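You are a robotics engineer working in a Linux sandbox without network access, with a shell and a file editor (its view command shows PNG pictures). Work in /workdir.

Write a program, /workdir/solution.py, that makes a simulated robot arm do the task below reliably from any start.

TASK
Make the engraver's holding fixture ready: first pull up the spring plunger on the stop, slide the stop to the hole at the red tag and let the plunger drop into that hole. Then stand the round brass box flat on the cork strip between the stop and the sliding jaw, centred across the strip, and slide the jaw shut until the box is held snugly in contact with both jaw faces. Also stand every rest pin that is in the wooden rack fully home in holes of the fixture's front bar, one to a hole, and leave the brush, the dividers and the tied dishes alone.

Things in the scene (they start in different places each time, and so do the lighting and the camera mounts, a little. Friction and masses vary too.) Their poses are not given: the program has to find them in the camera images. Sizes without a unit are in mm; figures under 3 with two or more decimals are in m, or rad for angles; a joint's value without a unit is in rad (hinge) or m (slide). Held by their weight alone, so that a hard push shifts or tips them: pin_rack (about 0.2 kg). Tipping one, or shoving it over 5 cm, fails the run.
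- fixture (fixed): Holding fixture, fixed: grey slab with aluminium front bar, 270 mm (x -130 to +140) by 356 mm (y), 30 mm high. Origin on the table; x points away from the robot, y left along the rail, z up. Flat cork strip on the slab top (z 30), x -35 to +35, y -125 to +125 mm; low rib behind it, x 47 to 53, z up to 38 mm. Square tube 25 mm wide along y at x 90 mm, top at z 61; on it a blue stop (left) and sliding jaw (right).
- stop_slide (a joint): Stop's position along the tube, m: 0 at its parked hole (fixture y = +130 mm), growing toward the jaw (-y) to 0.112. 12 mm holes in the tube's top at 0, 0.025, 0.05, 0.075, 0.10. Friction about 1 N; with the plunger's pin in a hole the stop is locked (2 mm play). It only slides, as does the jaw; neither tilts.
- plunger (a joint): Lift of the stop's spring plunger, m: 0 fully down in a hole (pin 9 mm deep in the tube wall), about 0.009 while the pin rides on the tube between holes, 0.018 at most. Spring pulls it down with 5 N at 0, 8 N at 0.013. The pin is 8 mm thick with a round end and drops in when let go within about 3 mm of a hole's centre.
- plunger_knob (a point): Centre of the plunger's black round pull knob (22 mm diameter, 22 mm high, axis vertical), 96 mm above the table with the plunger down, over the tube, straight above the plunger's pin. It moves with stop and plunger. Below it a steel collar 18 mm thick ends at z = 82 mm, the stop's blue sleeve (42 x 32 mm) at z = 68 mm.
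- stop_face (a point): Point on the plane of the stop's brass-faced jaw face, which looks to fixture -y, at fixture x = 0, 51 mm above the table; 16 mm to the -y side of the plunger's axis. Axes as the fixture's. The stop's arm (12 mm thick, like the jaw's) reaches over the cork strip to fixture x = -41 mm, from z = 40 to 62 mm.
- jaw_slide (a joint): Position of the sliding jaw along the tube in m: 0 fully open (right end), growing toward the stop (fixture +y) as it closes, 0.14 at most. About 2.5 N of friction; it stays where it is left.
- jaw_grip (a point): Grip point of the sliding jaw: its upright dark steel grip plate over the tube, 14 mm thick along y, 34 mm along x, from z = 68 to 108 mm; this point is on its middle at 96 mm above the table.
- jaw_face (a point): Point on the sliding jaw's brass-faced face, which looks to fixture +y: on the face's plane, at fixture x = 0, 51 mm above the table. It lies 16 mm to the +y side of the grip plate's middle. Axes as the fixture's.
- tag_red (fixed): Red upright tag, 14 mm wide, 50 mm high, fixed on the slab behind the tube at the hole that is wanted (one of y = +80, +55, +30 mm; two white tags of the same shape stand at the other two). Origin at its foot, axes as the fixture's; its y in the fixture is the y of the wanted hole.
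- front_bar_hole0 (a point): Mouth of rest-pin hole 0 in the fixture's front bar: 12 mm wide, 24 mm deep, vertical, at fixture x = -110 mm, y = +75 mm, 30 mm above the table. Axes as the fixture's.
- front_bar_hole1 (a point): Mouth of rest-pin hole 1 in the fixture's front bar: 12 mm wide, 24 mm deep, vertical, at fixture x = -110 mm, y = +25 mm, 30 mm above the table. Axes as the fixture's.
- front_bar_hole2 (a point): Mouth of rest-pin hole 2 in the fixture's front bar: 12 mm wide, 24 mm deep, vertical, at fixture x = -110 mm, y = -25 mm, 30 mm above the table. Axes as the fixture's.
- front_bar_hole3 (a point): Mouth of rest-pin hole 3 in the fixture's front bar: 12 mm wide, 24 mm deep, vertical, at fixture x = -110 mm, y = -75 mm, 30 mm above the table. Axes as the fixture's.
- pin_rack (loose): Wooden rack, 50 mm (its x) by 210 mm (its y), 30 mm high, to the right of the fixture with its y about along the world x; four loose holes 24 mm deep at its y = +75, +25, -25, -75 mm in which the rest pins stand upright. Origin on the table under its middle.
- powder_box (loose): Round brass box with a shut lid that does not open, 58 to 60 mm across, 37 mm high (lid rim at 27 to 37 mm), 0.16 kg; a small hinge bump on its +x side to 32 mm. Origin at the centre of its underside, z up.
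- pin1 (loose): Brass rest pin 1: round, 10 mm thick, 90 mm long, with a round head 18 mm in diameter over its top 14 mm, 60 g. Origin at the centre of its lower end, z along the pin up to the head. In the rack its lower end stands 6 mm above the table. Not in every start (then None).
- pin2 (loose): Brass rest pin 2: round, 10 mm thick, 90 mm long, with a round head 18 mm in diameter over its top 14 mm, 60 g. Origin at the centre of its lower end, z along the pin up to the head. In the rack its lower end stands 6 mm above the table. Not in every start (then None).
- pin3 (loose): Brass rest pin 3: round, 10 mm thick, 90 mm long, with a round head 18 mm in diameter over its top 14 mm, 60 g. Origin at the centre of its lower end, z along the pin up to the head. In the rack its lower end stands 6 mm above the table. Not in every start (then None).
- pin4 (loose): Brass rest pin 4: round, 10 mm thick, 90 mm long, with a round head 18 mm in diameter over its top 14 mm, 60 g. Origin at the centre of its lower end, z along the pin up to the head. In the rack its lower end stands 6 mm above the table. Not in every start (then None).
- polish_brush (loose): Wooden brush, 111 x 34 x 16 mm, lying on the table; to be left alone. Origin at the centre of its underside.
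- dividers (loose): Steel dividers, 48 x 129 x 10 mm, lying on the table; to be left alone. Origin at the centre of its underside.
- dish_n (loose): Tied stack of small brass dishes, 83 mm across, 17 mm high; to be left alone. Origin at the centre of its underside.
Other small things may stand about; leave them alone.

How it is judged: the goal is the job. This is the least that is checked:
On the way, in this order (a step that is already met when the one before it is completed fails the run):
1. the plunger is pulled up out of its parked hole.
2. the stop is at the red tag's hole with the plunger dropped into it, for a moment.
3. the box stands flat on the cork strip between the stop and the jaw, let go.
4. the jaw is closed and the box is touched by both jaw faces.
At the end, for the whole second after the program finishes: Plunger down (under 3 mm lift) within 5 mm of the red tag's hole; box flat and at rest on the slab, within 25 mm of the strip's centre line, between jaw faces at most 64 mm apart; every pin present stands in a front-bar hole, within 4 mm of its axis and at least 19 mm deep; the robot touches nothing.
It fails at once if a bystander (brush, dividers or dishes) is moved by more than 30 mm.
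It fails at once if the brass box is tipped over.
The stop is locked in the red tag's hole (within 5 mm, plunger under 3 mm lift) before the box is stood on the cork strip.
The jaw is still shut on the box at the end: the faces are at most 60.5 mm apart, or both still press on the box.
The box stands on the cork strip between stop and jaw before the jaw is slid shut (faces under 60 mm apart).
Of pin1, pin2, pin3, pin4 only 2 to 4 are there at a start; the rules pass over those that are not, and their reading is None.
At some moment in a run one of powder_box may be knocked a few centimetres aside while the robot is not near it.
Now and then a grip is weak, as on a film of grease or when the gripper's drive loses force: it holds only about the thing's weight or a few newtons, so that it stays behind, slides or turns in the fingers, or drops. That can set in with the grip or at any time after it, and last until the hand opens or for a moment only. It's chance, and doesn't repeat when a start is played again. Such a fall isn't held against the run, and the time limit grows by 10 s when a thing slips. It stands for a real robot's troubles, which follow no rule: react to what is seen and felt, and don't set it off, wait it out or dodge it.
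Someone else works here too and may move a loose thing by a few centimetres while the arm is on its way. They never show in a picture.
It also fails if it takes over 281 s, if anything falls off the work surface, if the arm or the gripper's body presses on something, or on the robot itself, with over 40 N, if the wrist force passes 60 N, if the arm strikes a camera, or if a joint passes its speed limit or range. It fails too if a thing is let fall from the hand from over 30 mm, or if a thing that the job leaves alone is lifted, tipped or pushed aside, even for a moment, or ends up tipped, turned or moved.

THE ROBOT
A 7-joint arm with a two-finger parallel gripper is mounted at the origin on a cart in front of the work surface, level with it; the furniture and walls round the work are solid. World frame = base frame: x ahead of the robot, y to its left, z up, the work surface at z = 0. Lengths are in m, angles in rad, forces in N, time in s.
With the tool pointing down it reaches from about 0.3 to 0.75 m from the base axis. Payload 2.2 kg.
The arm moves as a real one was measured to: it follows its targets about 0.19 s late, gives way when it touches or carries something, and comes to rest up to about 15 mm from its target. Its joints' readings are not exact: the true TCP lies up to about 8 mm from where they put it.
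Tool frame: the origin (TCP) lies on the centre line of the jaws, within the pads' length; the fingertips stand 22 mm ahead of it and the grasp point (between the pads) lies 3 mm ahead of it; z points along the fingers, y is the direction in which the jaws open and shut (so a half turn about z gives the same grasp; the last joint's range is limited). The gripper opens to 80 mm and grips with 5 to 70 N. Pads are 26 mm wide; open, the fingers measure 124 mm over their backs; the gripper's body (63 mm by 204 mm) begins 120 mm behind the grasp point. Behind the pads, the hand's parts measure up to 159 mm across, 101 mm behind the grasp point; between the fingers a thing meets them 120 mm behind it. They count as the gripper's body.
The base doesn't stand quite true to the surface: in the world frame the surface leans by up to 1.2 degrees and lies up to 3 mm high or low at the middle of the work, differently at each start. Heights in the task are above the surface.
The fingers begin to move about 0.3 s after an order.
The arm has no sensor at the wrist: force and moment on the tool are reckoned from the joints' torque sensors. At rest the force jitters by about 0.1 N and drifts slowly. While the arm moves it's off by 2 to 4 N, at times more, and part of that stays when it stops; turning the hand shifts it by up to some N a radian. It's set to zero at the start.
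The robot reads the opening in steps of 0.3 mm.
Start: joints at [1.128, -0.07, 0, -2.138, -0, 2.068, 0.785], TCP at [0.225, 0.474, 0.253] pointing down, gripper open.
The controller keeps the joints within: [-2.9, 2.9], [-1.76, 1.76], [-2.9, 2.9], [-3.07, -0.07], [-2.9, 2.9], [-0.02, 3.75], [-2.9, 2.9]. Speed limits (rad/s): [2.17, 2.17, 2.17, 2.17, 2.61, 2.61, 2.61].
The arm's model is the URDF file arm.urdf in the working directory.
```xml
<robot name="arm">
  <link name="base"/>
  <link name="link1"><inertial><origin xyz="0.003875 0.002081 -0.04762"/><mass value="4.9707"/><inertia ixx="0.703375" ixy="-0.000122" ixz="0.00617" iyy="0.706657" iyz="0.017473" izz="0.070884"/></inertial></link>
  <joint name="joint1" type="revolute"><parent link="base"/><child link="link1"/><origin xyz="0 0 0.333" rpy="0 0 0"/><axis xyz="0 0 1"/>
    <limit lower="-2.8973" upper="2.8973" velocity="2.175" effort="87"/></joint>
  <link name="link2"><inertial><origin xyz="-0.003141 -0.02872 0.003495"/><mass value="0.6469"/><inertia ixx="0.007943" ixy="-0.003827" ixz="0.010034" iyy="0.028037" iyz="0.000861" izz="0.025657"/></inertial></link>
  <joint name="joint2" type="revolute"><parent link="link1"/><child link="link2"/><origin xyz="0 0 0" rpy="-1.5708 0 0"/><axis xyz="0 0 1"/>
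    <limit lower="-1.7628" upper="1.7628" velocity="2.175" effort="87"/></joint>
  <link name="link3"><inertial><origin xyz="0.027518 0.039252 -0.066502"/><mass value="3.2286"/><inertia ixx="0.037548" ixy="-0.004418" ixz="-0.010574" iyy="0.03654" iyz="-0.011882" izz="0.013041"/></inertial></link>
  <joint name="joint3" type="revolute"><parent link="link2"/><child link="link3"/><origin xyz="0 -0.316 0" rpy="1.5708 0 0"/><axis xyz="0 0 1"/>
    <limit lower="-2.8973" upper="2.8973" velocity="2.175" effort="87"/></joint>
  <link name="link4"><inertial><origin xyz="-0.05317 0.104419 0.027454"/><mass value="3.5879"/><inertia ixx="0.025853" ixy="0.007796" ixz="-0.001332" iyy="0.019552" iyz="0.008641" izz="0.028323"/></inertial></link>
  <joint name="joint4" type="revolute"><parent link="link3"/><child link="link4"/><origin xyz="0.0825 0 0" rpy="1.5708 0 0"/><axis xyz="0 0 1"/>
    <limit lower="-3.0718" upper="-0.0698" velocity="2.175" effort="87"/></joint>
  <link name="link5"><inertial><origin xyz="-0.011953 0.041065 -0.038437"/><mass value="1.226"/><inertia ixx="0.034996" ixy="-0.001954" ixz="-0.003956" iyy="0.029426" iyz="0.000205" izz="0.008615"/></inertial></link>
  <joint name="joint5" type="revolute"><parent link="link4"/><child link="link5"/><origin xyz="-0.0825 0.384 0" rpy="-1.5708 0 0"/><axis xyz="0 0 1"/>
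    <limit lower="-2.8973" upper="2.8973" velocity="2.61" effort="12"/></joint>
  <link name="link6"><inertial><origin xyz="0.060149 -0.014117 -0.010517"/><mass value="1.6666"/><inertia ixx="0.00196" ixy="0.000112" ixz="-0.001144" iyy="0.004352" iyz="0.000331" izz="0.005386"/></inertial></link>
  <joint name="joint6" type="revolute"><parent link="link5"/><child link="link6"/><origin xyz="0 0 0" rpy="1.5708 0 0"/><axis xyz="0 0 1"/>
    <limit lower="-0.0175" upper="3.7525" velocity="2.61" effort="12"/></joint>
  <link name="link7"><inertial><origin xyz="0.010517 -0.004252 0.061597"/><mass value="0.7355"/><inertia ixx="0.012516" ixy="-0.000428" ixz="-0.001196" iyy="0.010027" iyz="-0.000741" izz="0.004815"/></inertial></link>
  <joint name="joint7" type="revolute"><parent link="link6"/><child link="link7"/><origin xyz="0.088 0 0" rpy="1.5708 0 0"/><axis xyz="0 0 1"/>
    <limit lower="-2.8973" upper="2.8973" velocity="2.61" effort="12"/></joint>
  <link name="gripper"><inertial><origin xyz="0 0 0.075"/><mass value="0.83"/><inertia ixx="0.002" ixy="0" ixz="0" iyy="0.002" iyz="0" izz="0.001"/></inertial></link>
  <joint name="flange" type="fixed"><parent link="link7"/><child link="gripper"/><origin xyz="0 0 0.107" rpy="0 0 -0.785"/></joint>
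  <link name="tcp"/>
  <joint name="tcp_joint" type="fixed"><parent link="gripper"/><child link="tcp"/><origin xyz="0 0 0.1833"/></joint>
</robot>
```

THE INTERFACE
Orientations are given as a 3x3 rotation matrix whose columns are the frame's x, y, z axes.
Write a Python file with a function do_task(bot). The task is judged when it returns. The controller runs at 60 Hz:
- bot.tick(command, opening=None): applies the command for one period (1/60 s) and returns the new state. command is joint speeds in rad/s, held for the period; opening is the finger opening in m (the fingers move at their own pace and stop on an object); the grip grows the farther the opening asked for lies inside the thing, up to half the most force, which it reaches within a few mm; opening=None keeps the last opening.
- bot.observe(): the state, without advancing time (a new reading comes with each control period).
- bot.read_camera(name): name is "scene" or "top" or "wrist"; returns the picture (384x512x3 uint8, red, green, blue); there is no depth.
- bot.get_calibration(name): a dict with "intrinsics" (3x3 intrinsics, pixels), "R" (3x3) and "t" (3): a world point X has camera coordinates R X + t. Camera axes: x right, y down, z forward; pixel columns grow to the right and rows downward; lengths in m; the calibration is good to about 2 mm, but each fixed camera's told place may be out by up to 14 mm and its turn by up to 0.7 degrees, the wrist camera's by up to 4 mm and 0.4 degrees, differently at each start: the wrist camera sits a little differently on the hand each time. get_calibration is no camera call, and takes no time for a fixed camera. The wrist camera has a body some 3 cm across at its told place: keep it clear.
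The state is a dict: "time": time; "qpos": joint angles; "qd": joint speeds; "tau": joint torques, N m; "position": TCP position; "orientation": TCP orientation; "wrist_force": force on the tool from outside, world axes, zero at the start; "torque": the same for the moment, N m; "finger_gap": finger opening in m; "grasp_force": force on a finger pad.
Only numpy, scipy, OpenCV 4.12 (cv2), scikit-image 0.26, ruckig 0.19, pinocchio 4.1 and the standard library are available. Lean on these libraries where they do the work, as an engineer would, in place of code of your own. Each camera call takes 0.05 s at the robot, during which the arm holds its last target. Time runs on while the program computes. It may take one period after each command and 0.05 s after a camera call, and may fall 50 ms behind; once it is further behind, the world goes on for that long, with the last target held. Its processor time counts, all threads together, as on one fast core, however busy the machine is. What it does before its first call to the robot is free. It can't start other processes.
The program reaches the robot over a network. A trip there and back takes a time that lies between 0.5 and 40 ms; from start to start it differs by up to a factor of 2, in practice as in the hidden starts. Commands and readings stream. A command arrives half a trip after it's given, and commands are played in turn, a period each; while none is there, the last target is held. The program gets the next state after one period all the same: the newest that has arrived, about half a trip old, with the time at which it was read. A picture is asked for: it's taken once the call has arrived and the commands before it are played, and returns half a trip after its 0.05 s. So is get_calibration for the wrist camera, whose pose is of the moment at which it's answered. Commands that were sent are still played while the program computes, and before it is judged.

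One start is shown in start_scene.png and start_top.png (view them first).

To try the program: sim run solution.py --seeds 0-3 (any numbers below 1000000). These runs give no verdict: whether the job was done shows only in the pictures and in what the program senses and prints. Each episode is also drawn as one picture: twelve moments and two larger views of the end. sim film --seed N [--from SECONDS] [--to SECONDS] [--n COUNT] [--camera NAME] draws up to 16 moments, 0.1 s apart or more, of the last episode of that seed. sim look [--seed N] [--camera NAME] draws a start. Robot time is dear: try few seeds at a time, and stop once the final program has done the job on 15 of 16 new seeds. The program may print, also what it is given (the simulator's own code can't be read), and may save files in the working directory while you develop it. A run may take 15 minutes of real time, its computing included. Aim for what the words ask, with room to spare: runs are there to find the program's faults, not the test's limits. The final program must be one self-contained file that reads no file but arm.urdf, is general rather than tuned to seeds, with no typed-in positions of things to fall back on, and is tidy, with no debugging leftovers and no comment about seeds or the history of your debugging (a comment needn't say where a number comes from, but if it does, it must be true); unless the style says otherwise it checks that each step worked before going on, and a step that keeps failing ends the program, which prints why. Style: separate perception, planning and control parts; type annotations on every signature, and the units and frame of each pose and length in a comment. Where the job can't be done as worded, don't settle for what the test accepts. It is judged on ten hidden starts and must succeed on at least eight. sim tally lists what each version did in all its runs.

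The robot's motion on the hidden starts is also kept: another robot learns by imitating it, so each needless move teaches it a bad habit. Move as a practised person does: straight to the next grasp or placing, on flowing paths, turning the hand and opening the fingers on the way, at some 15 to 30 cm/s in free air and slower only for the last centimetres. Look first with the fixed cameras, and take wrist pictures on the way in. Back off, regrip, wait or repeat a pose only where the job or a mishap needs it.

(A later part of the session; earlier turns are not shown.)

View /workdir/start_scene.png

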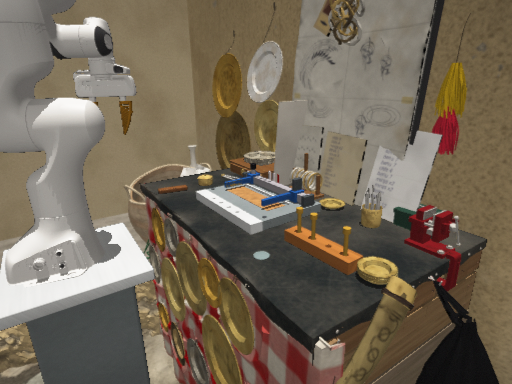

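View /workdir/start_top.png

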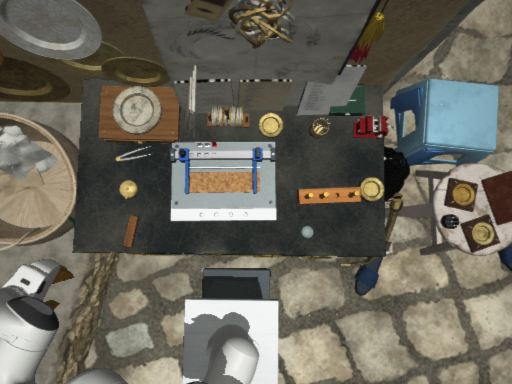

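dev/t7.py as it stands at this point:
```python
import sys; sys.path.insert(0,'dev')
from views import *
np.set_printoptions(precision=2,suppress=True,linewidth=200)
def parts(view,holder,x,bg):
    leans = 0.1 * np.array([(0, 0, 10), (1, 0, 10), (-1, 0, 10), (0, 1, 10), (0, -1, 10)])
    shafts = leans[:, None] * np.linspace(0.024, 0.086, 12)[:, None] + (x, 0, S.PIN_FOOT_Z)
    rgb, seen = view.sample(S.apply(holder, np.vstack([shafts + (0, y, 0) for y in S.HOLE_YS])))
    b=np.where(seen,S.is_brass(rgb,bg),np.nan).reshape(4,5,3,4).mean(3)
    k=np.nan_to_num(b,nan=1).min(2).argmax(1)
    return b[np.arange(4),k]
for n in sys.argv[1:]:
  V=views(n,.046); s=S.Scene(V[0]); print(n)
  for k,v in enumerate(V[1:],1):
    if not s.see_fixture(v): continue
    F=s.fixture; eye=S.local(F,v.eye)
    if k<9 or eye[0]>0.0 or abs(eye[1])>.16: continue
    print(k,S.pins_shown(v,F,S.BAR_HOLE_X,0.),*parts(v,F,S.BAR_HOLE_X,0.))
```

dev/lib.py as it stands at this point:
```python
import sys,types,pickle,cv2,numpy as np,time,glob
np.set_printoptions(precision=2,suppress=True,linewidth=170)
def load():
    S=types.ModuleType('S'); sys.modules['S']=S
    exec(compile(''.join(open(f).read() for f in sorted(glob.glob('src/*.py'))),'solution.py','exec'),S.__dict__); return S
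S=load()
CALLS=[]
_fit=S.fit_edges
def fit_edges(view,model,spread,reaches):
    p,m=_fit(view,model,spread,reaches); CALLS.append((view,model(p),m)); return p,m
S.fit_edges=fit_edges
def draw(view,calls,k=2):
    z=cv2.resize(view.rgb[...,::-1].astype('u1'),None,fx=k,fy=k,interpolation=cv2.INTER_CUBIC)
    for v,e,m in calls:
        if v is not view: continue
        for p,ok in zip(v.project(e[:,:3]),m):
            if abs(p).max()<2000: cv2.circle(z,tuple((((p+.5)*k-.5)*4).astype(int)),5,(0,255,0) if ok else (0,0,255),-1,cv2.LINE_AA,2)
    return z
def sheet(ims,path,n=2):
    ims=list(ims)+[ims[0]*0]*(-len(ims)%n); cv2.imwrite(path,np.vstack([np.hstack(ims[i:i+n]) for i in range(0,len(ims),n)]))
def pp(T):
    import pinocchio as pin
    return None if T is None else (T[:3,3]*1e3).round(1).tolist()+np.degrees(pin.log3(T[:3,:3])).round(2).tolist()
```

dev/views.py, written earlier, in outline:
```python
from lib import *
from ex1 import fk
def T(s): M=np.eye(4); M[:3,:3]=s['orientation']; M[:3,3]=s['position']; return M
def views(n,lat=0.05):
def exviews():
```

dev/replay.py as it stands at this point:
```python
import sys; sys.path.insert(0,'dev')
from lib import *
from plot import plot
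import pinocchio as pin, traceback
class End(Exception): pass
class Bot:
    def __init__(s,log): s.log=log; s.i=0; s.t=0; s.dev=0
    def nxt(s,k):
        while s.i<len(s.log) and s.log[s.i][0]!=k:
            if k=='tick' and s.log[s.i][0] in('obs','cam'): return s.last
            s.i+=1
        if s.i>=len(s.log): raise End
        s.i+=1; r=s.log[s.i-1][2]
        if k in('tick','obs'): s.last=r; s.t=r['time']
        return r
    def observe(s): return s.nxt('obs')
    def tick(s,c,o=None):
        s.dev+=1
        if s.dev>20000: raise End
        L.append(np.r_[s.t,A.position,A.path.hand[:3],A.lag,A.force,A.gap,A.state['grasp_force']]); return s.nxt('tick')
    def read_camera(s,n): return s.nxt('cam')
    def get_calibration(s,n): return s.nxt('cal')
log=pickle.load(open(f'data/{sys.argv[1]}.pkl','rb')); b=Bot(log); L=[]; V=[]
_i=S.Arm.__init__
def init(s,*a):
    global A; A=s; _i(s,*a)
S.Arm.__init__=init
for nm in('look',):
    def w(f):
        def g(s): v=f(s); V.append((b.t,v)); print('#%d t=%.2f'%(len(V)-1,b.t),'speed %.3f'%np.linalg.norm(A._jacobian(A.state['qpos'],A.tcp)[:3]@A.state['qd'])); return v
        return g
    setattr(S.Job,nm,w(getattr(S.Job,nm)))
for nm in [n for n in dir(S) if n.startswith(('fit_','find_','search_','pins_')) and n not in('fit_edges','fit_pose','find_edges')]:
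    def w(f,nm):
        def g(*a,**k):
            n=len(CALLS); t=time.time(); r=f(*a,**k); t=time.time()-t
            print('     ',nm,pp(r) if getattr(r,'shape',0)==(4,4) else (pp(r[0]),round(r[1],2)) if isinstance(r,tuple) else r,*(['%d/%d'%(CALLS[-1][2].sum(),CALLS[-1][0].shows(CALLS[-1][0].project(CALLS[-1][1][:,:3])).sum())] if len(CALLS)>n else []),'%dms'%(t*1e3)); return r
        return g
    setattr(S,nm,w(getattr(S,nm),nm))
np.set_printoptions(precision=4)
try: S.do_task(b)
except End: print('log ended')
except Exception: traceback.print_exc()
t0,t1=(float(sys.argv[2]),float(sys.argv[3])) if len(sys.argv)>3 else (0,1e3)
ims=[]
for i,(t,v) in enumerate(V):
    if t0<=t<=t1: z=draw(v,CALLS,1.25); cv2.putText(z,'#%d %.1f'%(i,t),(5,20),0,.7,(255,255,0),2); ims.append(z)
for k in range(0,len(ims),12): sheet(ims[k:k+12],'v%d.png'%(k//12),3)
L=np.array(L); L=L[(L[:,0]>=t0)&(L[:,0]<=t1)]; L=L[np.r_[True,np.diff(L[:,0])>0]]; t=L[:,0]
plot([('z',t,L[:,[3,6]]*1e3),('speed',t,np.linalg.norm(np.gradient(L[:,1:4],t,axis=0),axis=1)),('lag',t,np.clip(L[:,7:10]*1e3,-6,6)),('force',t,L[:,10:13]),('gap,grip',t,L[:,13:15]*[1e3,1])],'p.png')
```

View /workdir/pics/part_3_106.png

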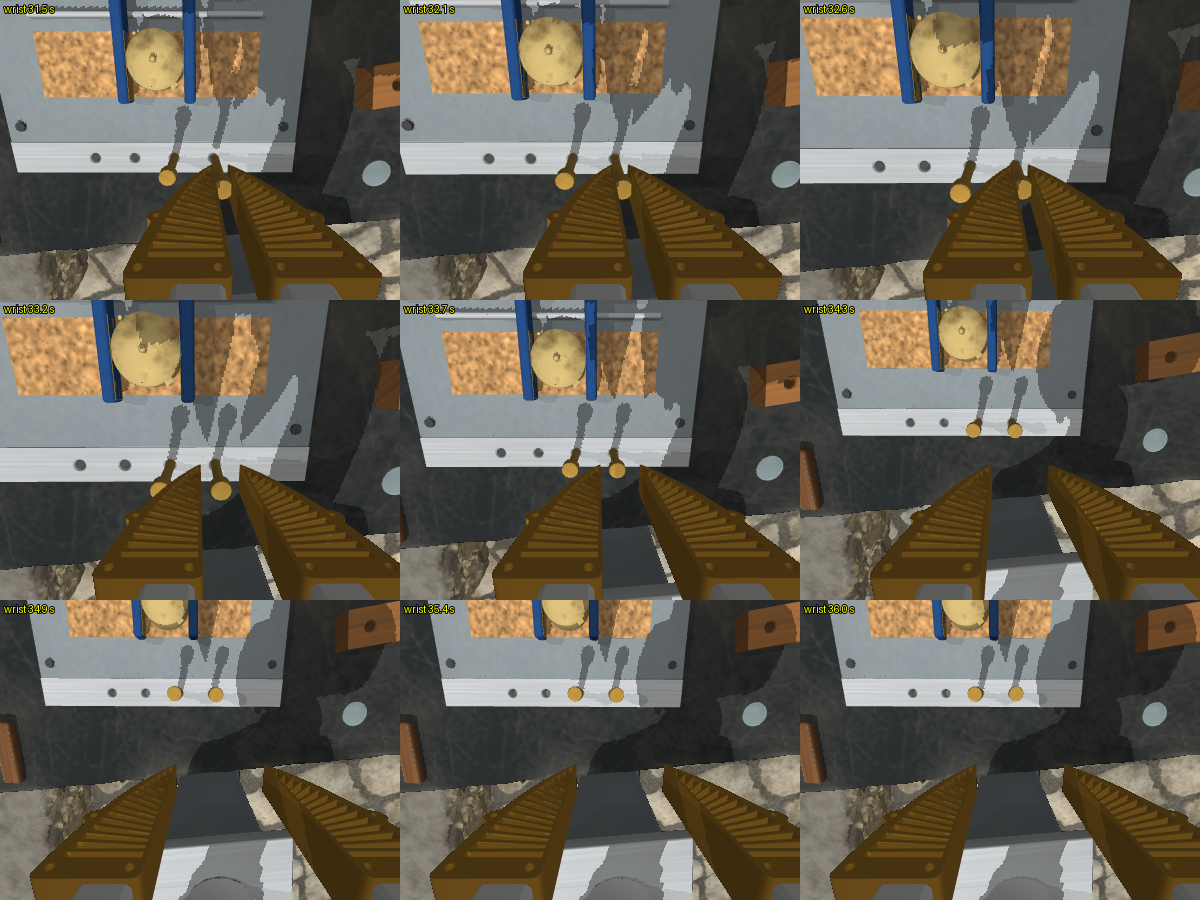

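```bash
cd /workdir && sim run dev/run.py --seeds 106 | tee out.txt; L=$(grep -o "r[0-9]\{8\}" out.txt|head -1); python dev/replay.py $L 30 40 | tail -22; python dev/t7.py $L
```

```text
seed 106: ran (36.28 s, 0.07 s of it while the program computed)
  peaks (forces smoothed over 0.04 s; joint_speed as a share of its limit): {'wrist_N': 10.88, 'joint_speed': 0.48}
  printed:
    LOG r25563629
    [33.8] the last look shows something amiss
    [34.9] done: stop locked, box clamped, 2 pins in the front bar
seed 106 drawn, picture: /workdir/pics/film_27_106.png
1 run
      hue_of 0.5484287084706749 0ms
      find_box ([630.2, -8.1, 33.4, 0.08, -0.48, -5.85], 0.04) 9ms
      find_box ([566.3, 25.6, 32.9, 0.08, -0.48, -5.85], 0.84) 9ms
the last look shows something amiss
#19 t=34.74 speed 0.008
      fit_fixture [564.5, 33.7, 3.0, -0.08, -0.39, -6.0] 152/179 5ms
      fit_fixture [564.5, 33.7, 3.0, -0.11, -0.36, -6.0] 152/179 5ms
      fit_rack None 30/32 4ms
      search_rack [525.4, -308.1, 2.2, -0.17, -0.34, 11.42] 19ms
      fit_rack None 32/40 3ms
      fit_fixture [564.5, 33.7, 3.0, -0.12, -0.35, -6.0] 152/179 5ms
      pins_shown [0. 0. 1. 1.] 0ms
#20 t=34.91 speed 0.001
      fit_fixture [564.5, 33.7, 2.9, -0.07, -0.34, -6.01] 152/179 8ms
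      pins_shown [0. 0. 1. 1.] 0ms
      fit_fixture [564.5, 33.7, 2.9, -0.05, -0.33, -6.01] 152/179 6ms
      find_slider 0.03292289235707419 8/8 3ms
      find_slider -0.05676985096368109 8/8 4ms
      hue_of 0.5416114905677911 0ms
      find_box ([630.4, -37.6, 33.3, -0.05, -0.33, -6.01], 0.05) 14ms
      find_box ([565.4, 23.6, 32.9, -0.05, -0.33, -6.01], 0.39) 18ms
done: stop locked, box clamped, 2 pins in the front bar
r25563629
13 [ 0.  0.  0. nan] [0. 0. 0.] [0. 0. 0.] [ 0.  0. nan] [nan nan nan]
14 [0.   0.   0.42 0.  ] [0. 0. 0.] [0. 0. 0.] [nan nan nan] [0. 0. 0.]
17 [0.   0.   0.15 0.  ] [0. 0. 0.] [0. 0. 0.] [0.  0.  0.8] [ 0.  0. nan]
18 [0.   0.   0.21 0.3 ] [0. 0. 0.] [0. 0. 0.] [0.  0.  0.9] [nan nan nan]
19 [0.   0.   0.25 0.58] [0. 0. 0.] [0. 0. 0.] [0.   0.   0.91] [0.45 0.51 0.47]
20 [0. 0. 1. 1.] [0. 0. 0.] [0. 0. 0.] [1. 1. 1.] [1. 1. 1.]
21 [0. 0. 1. 1.] [0. 0. 0.] [0. 0. 0.] [1. 1. 1.] [1. 1. 1.]
```

```bash
cd /workdir && python dev/replay.py r25563629 19 36 | grep -B0 "^#\|fit_fix\|held"
```

View /workdir/v0.png

```text
      fit_fixture [557.9, 31.9, -0.0, -0.0, 0.0, -6.57] 314/336 9ms
--
#0 t=2.48 speed 0.246
--
      fit_fixture [567.6, 37.9, 5.0, 0.3, -0.82, -6.13] 153/182 6ms
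--
#1 t=2.92 speed 0.112
      fit_fixture [566.2, 38.9, 4.5, 0.37, -0.75, -5.87] 76/93 4ms
--
#2 t=7.06 speed 0.070
      fit_fixture [563.9, 40.3, 3.9, 0.21, -0.66, -5.61] 75/104 4ms
--
#3 t=8.47 speed 0.279
--
#4 t=8.93 speed 0.140
--
#5 t=12.18 speed 0.118
      fit_fixture [565.5, 35.9, 3.8, -0.09, -0.74, -5.84] 146/204 6ms
#6 t=15.09 speed 0.147
      fit_fixture [563.9, 35.0, 1.8, -0.19, -0.62, -6.24] 212/256 6ms
--
#7 t=15.55 speed 0.069
      fit_fixture [563.5, 37.5, 3.1, -0.14, -0.59, -6.05] 117/143 5ms
--
#8 t=18.85 speed 0.054
      fit_fixture [563.2, 40.1, 4.6, 0.09, -0.63, -5.65] 87/128 6ms
--
#9 t=20.05 speed 0.282
      fit_fixture [560.3, 33.2, 0.2, -0.14, -0.37, -5.76] 138/163 5ms
--
#10 t=20.50 speed 0.152
      fit_fixture [559.5, 32.4, -1.8, -0.42, -0.37, -5.83] 95/98 4ms
--
#11 t=20.75 speed 0.039
      fit_fixture [559.1, 33.0, -2.9, -0.62, -0.4, -5.75] 68/69 4ms
--
#12 t=23.82 speed 0.135
      fit_fixture [564.8, 36.9, 3.1, -0.02, -0.53, -5.86] 188/201 5ms
      fit_held_pin [-0.3, -0.1, -4.7, -179.53, -0.01, 0.84] 26/29 35ms
#13 t=24.25 speed 0.044
      fit_fixture [565.4, 37.0, 3.4, 0.02, -0.55, -5.85] 180/205 5ms
      fit_held_pin [-0.3, -0.2, -4.2, -179.52, -0.01, 1.43] 26/30 9ms
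#14 t=27.52 speed 0.262
      fit_fixture [560.3, 32.2, -0.7, -0.34, -0.64, -5.71] 90/97 4ms
--
#15 t=27.98 speed 0.112
      fit_fixture None 0ms
--
#16 t=31.04 speed 0.132
      fit_fixture [563.9, 36.3, 2.7, -0.02, -0.7, -5.83] 168/184 6ms
      fit_held_pin [-1.1, -0.2, -1.7, 179.91, -0.0, 0.17] 27/30 32ms
#17 t=31.49 speed 0.045
      fit_fixture [564.4, 36.3, 2.9, 0.15, -0.63, -5.82] 169/197 6ms
      fit_held_pin [-0.5, -0.1, -4.8, -179.68, -0.01, 0.61] 25/29 22ms
#18 t=33.81 speed 0.001
      fit_fixture [564.5, 35.9, 2.9, 0.09, -0.53, -5.85] 177/202 6ms
--
      fit_fixture [564.5, 35.9, 2.9, 0.08, -0.48, -5.85] 176/202 5ms
--
#19 t=34.74 speed 0.008
      fit_fixture [564.5, 33.7, 3.0, -0.08, -0.39, -6.0] 152/179 5ms
      fit_fixture [564.5, 33.7, 3.0, -0.11, -0.36, -6.0] 152/179 5ms
--
      fit_fixture [564.5, 33.7, 3.0, -0.12, -0.35, -6.0] 152/179 6ms
--
#20 t=34.91 speed 0.001
      fit_fixture [564.5, 33.7, 2.9, -0.07, -0.34, -6.01] 152/179 9ms
--
      fit_fixture [564.5, 33.7, 2.9, -0.05, -0.33, -6.01] 152/179 9ms
```

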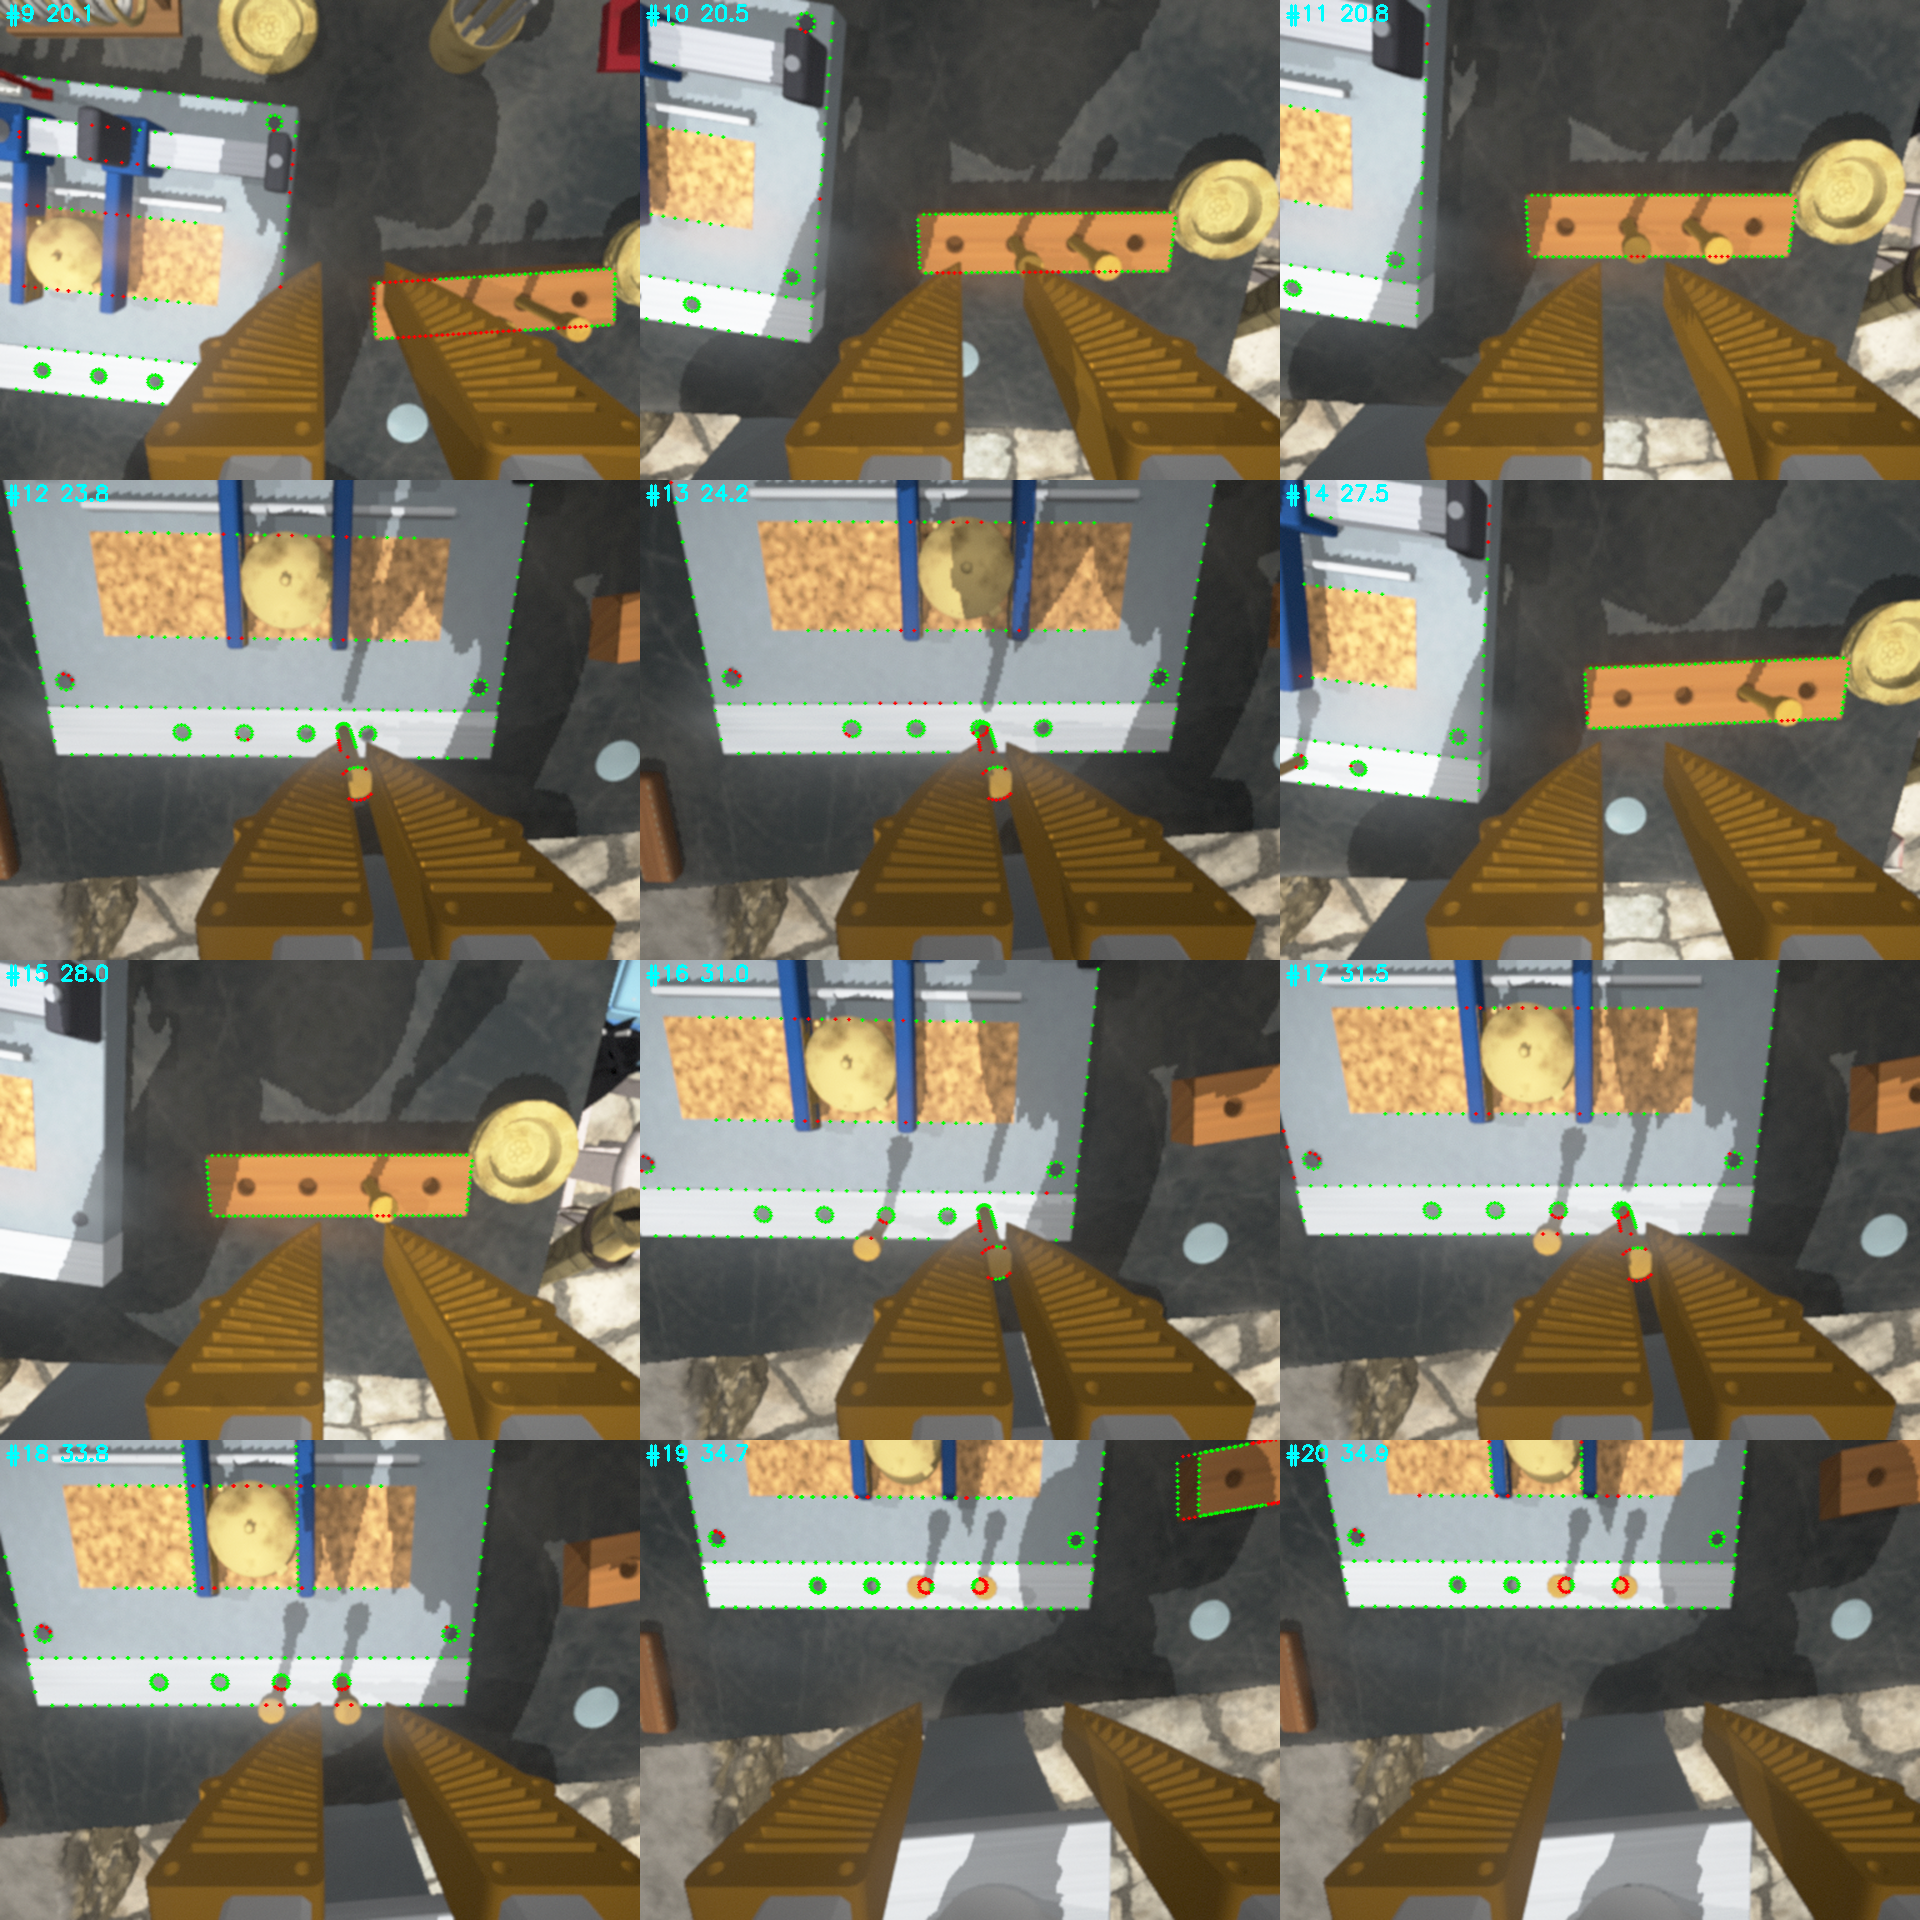

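```bash
cd /workdir && cat > dev/t13.py <<'E'
import sys,io,contextlib; sys.path.insert(0,'dev')
from lib import *
import dataclasses, collections
src=open('dev/replay.py').read().split("for nm in [n for n in dir(S)")[0].replace("sys.argv[1]","NAME").replace("print('#%d","(lambda *a:0)('#%d")
REC=[]; orig={}
for nm in 'fit_fixture find_slider find_tag find_box fit_rack pins_shown find_head fit_held_pin find_hinge search_fixture search_rack'.split():
    orig[nm]=getattr(S,nm)
    def w(f,nm):
        def g(v,*a,**k):
            r=f(v,*a,**k); REC.append((NAME,nm,v,a,k,r)); return r
        return g
    setattr(S,nm,w(orig[nm],nm))
i0,l0=S.Arm.__init__,S.Job.look
for NAME in 'r22763095 r23364569 r23364631 r24112100 r24960747 r25117879 r22764506'.split():
    S.Arm.__init__,S.Job.look=i0,l0
    exec(src.replace("from lib import *",""))
    with contextlib.redirect_stdout(io.StringIO()):
        try: S.do_task(b)
        except End: pass
W=float(sys.argv[1]); cache={}
def smudge(v):
    if id(v) not in cache:
        y,x=np.mgrid[:384,:512]; c=(275,200) if v.tool is not None else (330,190)
        w=(W*np.exp(-((x-c[0])**2+(y-c[1])**2)/2/80**2))[...,None]
        l=v.rgb**2.2; cache[id(v)]=dataclasses.replace(v,rgb=((l+w*(cv2.GaussianBlur(l,(0,0),15)-l))**(1/2.2)).astype('f4'))
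    return cache[id(v)]
out=collections.defaultdict(list)
for N,nm,v,a,k,r in REC:
    if nm=='find_box':
        if r[1]<.42: continue
        try: q=orig[nm](smudge(v),*a,**k)
        except Exception: continue
        out[nm+' score'].append(q[1]); q,r=q[0],r[0]
    else:
        if r is None: continue
        q=orig[nm](smudge(v),*a,**k)
    key=nm+(' top' if v.tool is None else '')
    if nm=='pins_shown':
        key+=' bar' if a[1] else ' rack'
        out[key+' full'].extend(q[r>.9]); out[key+' empty'].extend(-q[r<.4]); continue
    if q is None: out[key].append(np.inf)
    elif nm=='fit_held_pin': out[key].append(np.linalg.norm(v.project(S.apply(v.tool@q,(0,0,-.09)))-v.project(S.apply(v.tool@r,(0,0,-.09)))))
    elif np.ndim(q): out[key].append(np.linalg.norm((q-r)[:2,3])*1e3)
    else: out[key].append(abs(q-r)*1e3)
np.set_printoptions(precision=2,suppress=True,linewidth=200)
for k,x in out.items():
    x=np.sort(x); print(k,len(x),'median %.2f'%np.median(x),x[:8] if k.endswith(('score','full','empty')) else x[-8:])
E
python dev/t13.py 0.5 2>&1 | tail -25
python - <<'E'
import sys; sys.path.insert(0,'dev')
from views import *
V=views('r25563629',.046); v=V[19]; np.set_printoptions(precision=2,suppress=True,linewidth=200)
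for y in range(192,222,3): print(v.rgb[y,276].astype(int),v.rgb[y,222].astype(int),v.rgb[y,250].astype(int))
E
```

```text
search_fixture top 7 median 0.00 [0. 0. 0. 0. 5. 5. 5.]
fit_fixture top 7 median 0.01 [0.   0.   0.01 0.01 0.02 0.02 0.03]
find_tag top 7 median 0.00 [0. 0. 0. 0. 0. 0. 0.]
find_slider top 7 median 0.08 [0.02 0.03 0.04 0.08 0.08 0.09 0.16]
find_box score 36 median 0.78 [0.43 0.45 0.45 0.46 0.48 0.5  0.51 0.52]
find_box top 7 median 0.00 [0. 0. 0. 0. 0. 0. 1.]
search_rack top 7 median 657.76 [636.75 647.01 651.46 657.76 660.95 681.56 737.05]
fit_rack top 7 median 0.03 [0.02 0.02 0.02 0.03 0.03 0.04 0.06]
pins_shown top rack full 23 median 0.99 [0.84 0.93 0.94 0.94 0.97 0.97 0.98 0.99]
pins_shown top rack empty 5 median 0.00 [-0.23 -0.05 -0.   -0.   -0.  ]
search_fixture 7 median 5.00 [ 0.  0.  5.  5.  5. inf inf]
fit_fixture 133 median 0.01 [0.16 0.16 0.16 0.18 0.2  0.22 0.27 0.92]
find_tag 21 median 0.00 [0. 0. 0. 0. 0. 0. 0. 0.]
find_slider 58 median 0.00 [0.01 0.01 0.01 0.01 0.01 0.02 0.02 0.03]
find_box 29 median 0.00 [1.   1.   1.   1.   1.   1.41 1.41 1.41]
find_hinge 7 median 0.00 [0. 0. 0. 0. 0. 0. 0.]
search_rack 11 median 0.00 [0. 0. 0. 0. 0. 0. 0. 5.]
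fit_rack 36 median 0.02 [0.03 0.03 0.03 0.03 0.03 0.04 0.04 0.11]
pins_shown rack full 83 median 0.99 [0.33 0.45 0.57 0.6  0.63 0.64 0.68 0.69]
pins_shown rack empty 52 median 0.00 [-0.32 -0.28 -0.22 -0.21 -0.16 -0.16 -0.11 -0.04]
find_head 30 median 0.84 [1.57 1.57 1.57 1.57 1.57 1.98  inf  inf]
pins_shown bar full 8 median 0.49 [0.13 0.4  0.41 0.49 0.49 0.73 0.87 0.99]
pins_shown bar empty 15 median 0.00 [-0. -0. -0. -0. -0. -0. -0. -0.]
fit_held_pin 31 median 0.51 [23.11 28.03   inf   inf   inf   inf   inf   inf]
[120 107  86] [125 119 105] [241 242 244]
[118 104  84] [131 122 108] [229 231 233]
[120 107  86] [136 127 115] [226 228 229]
[117 105  84] [141 133 122] [226 228 230]
[118 105  88] [146 139 128] [232 234 236]
[146 127  96] [160 147 127] [234 236 237]
[215 176 109] [212 181 133] [226 227 228]
[217 177 113] [223 190 135] [144 132 119]
[220 182 117] [225 192 129] [146 127 109]
[219 179 115] [226 191 123] [130 118 104]
```

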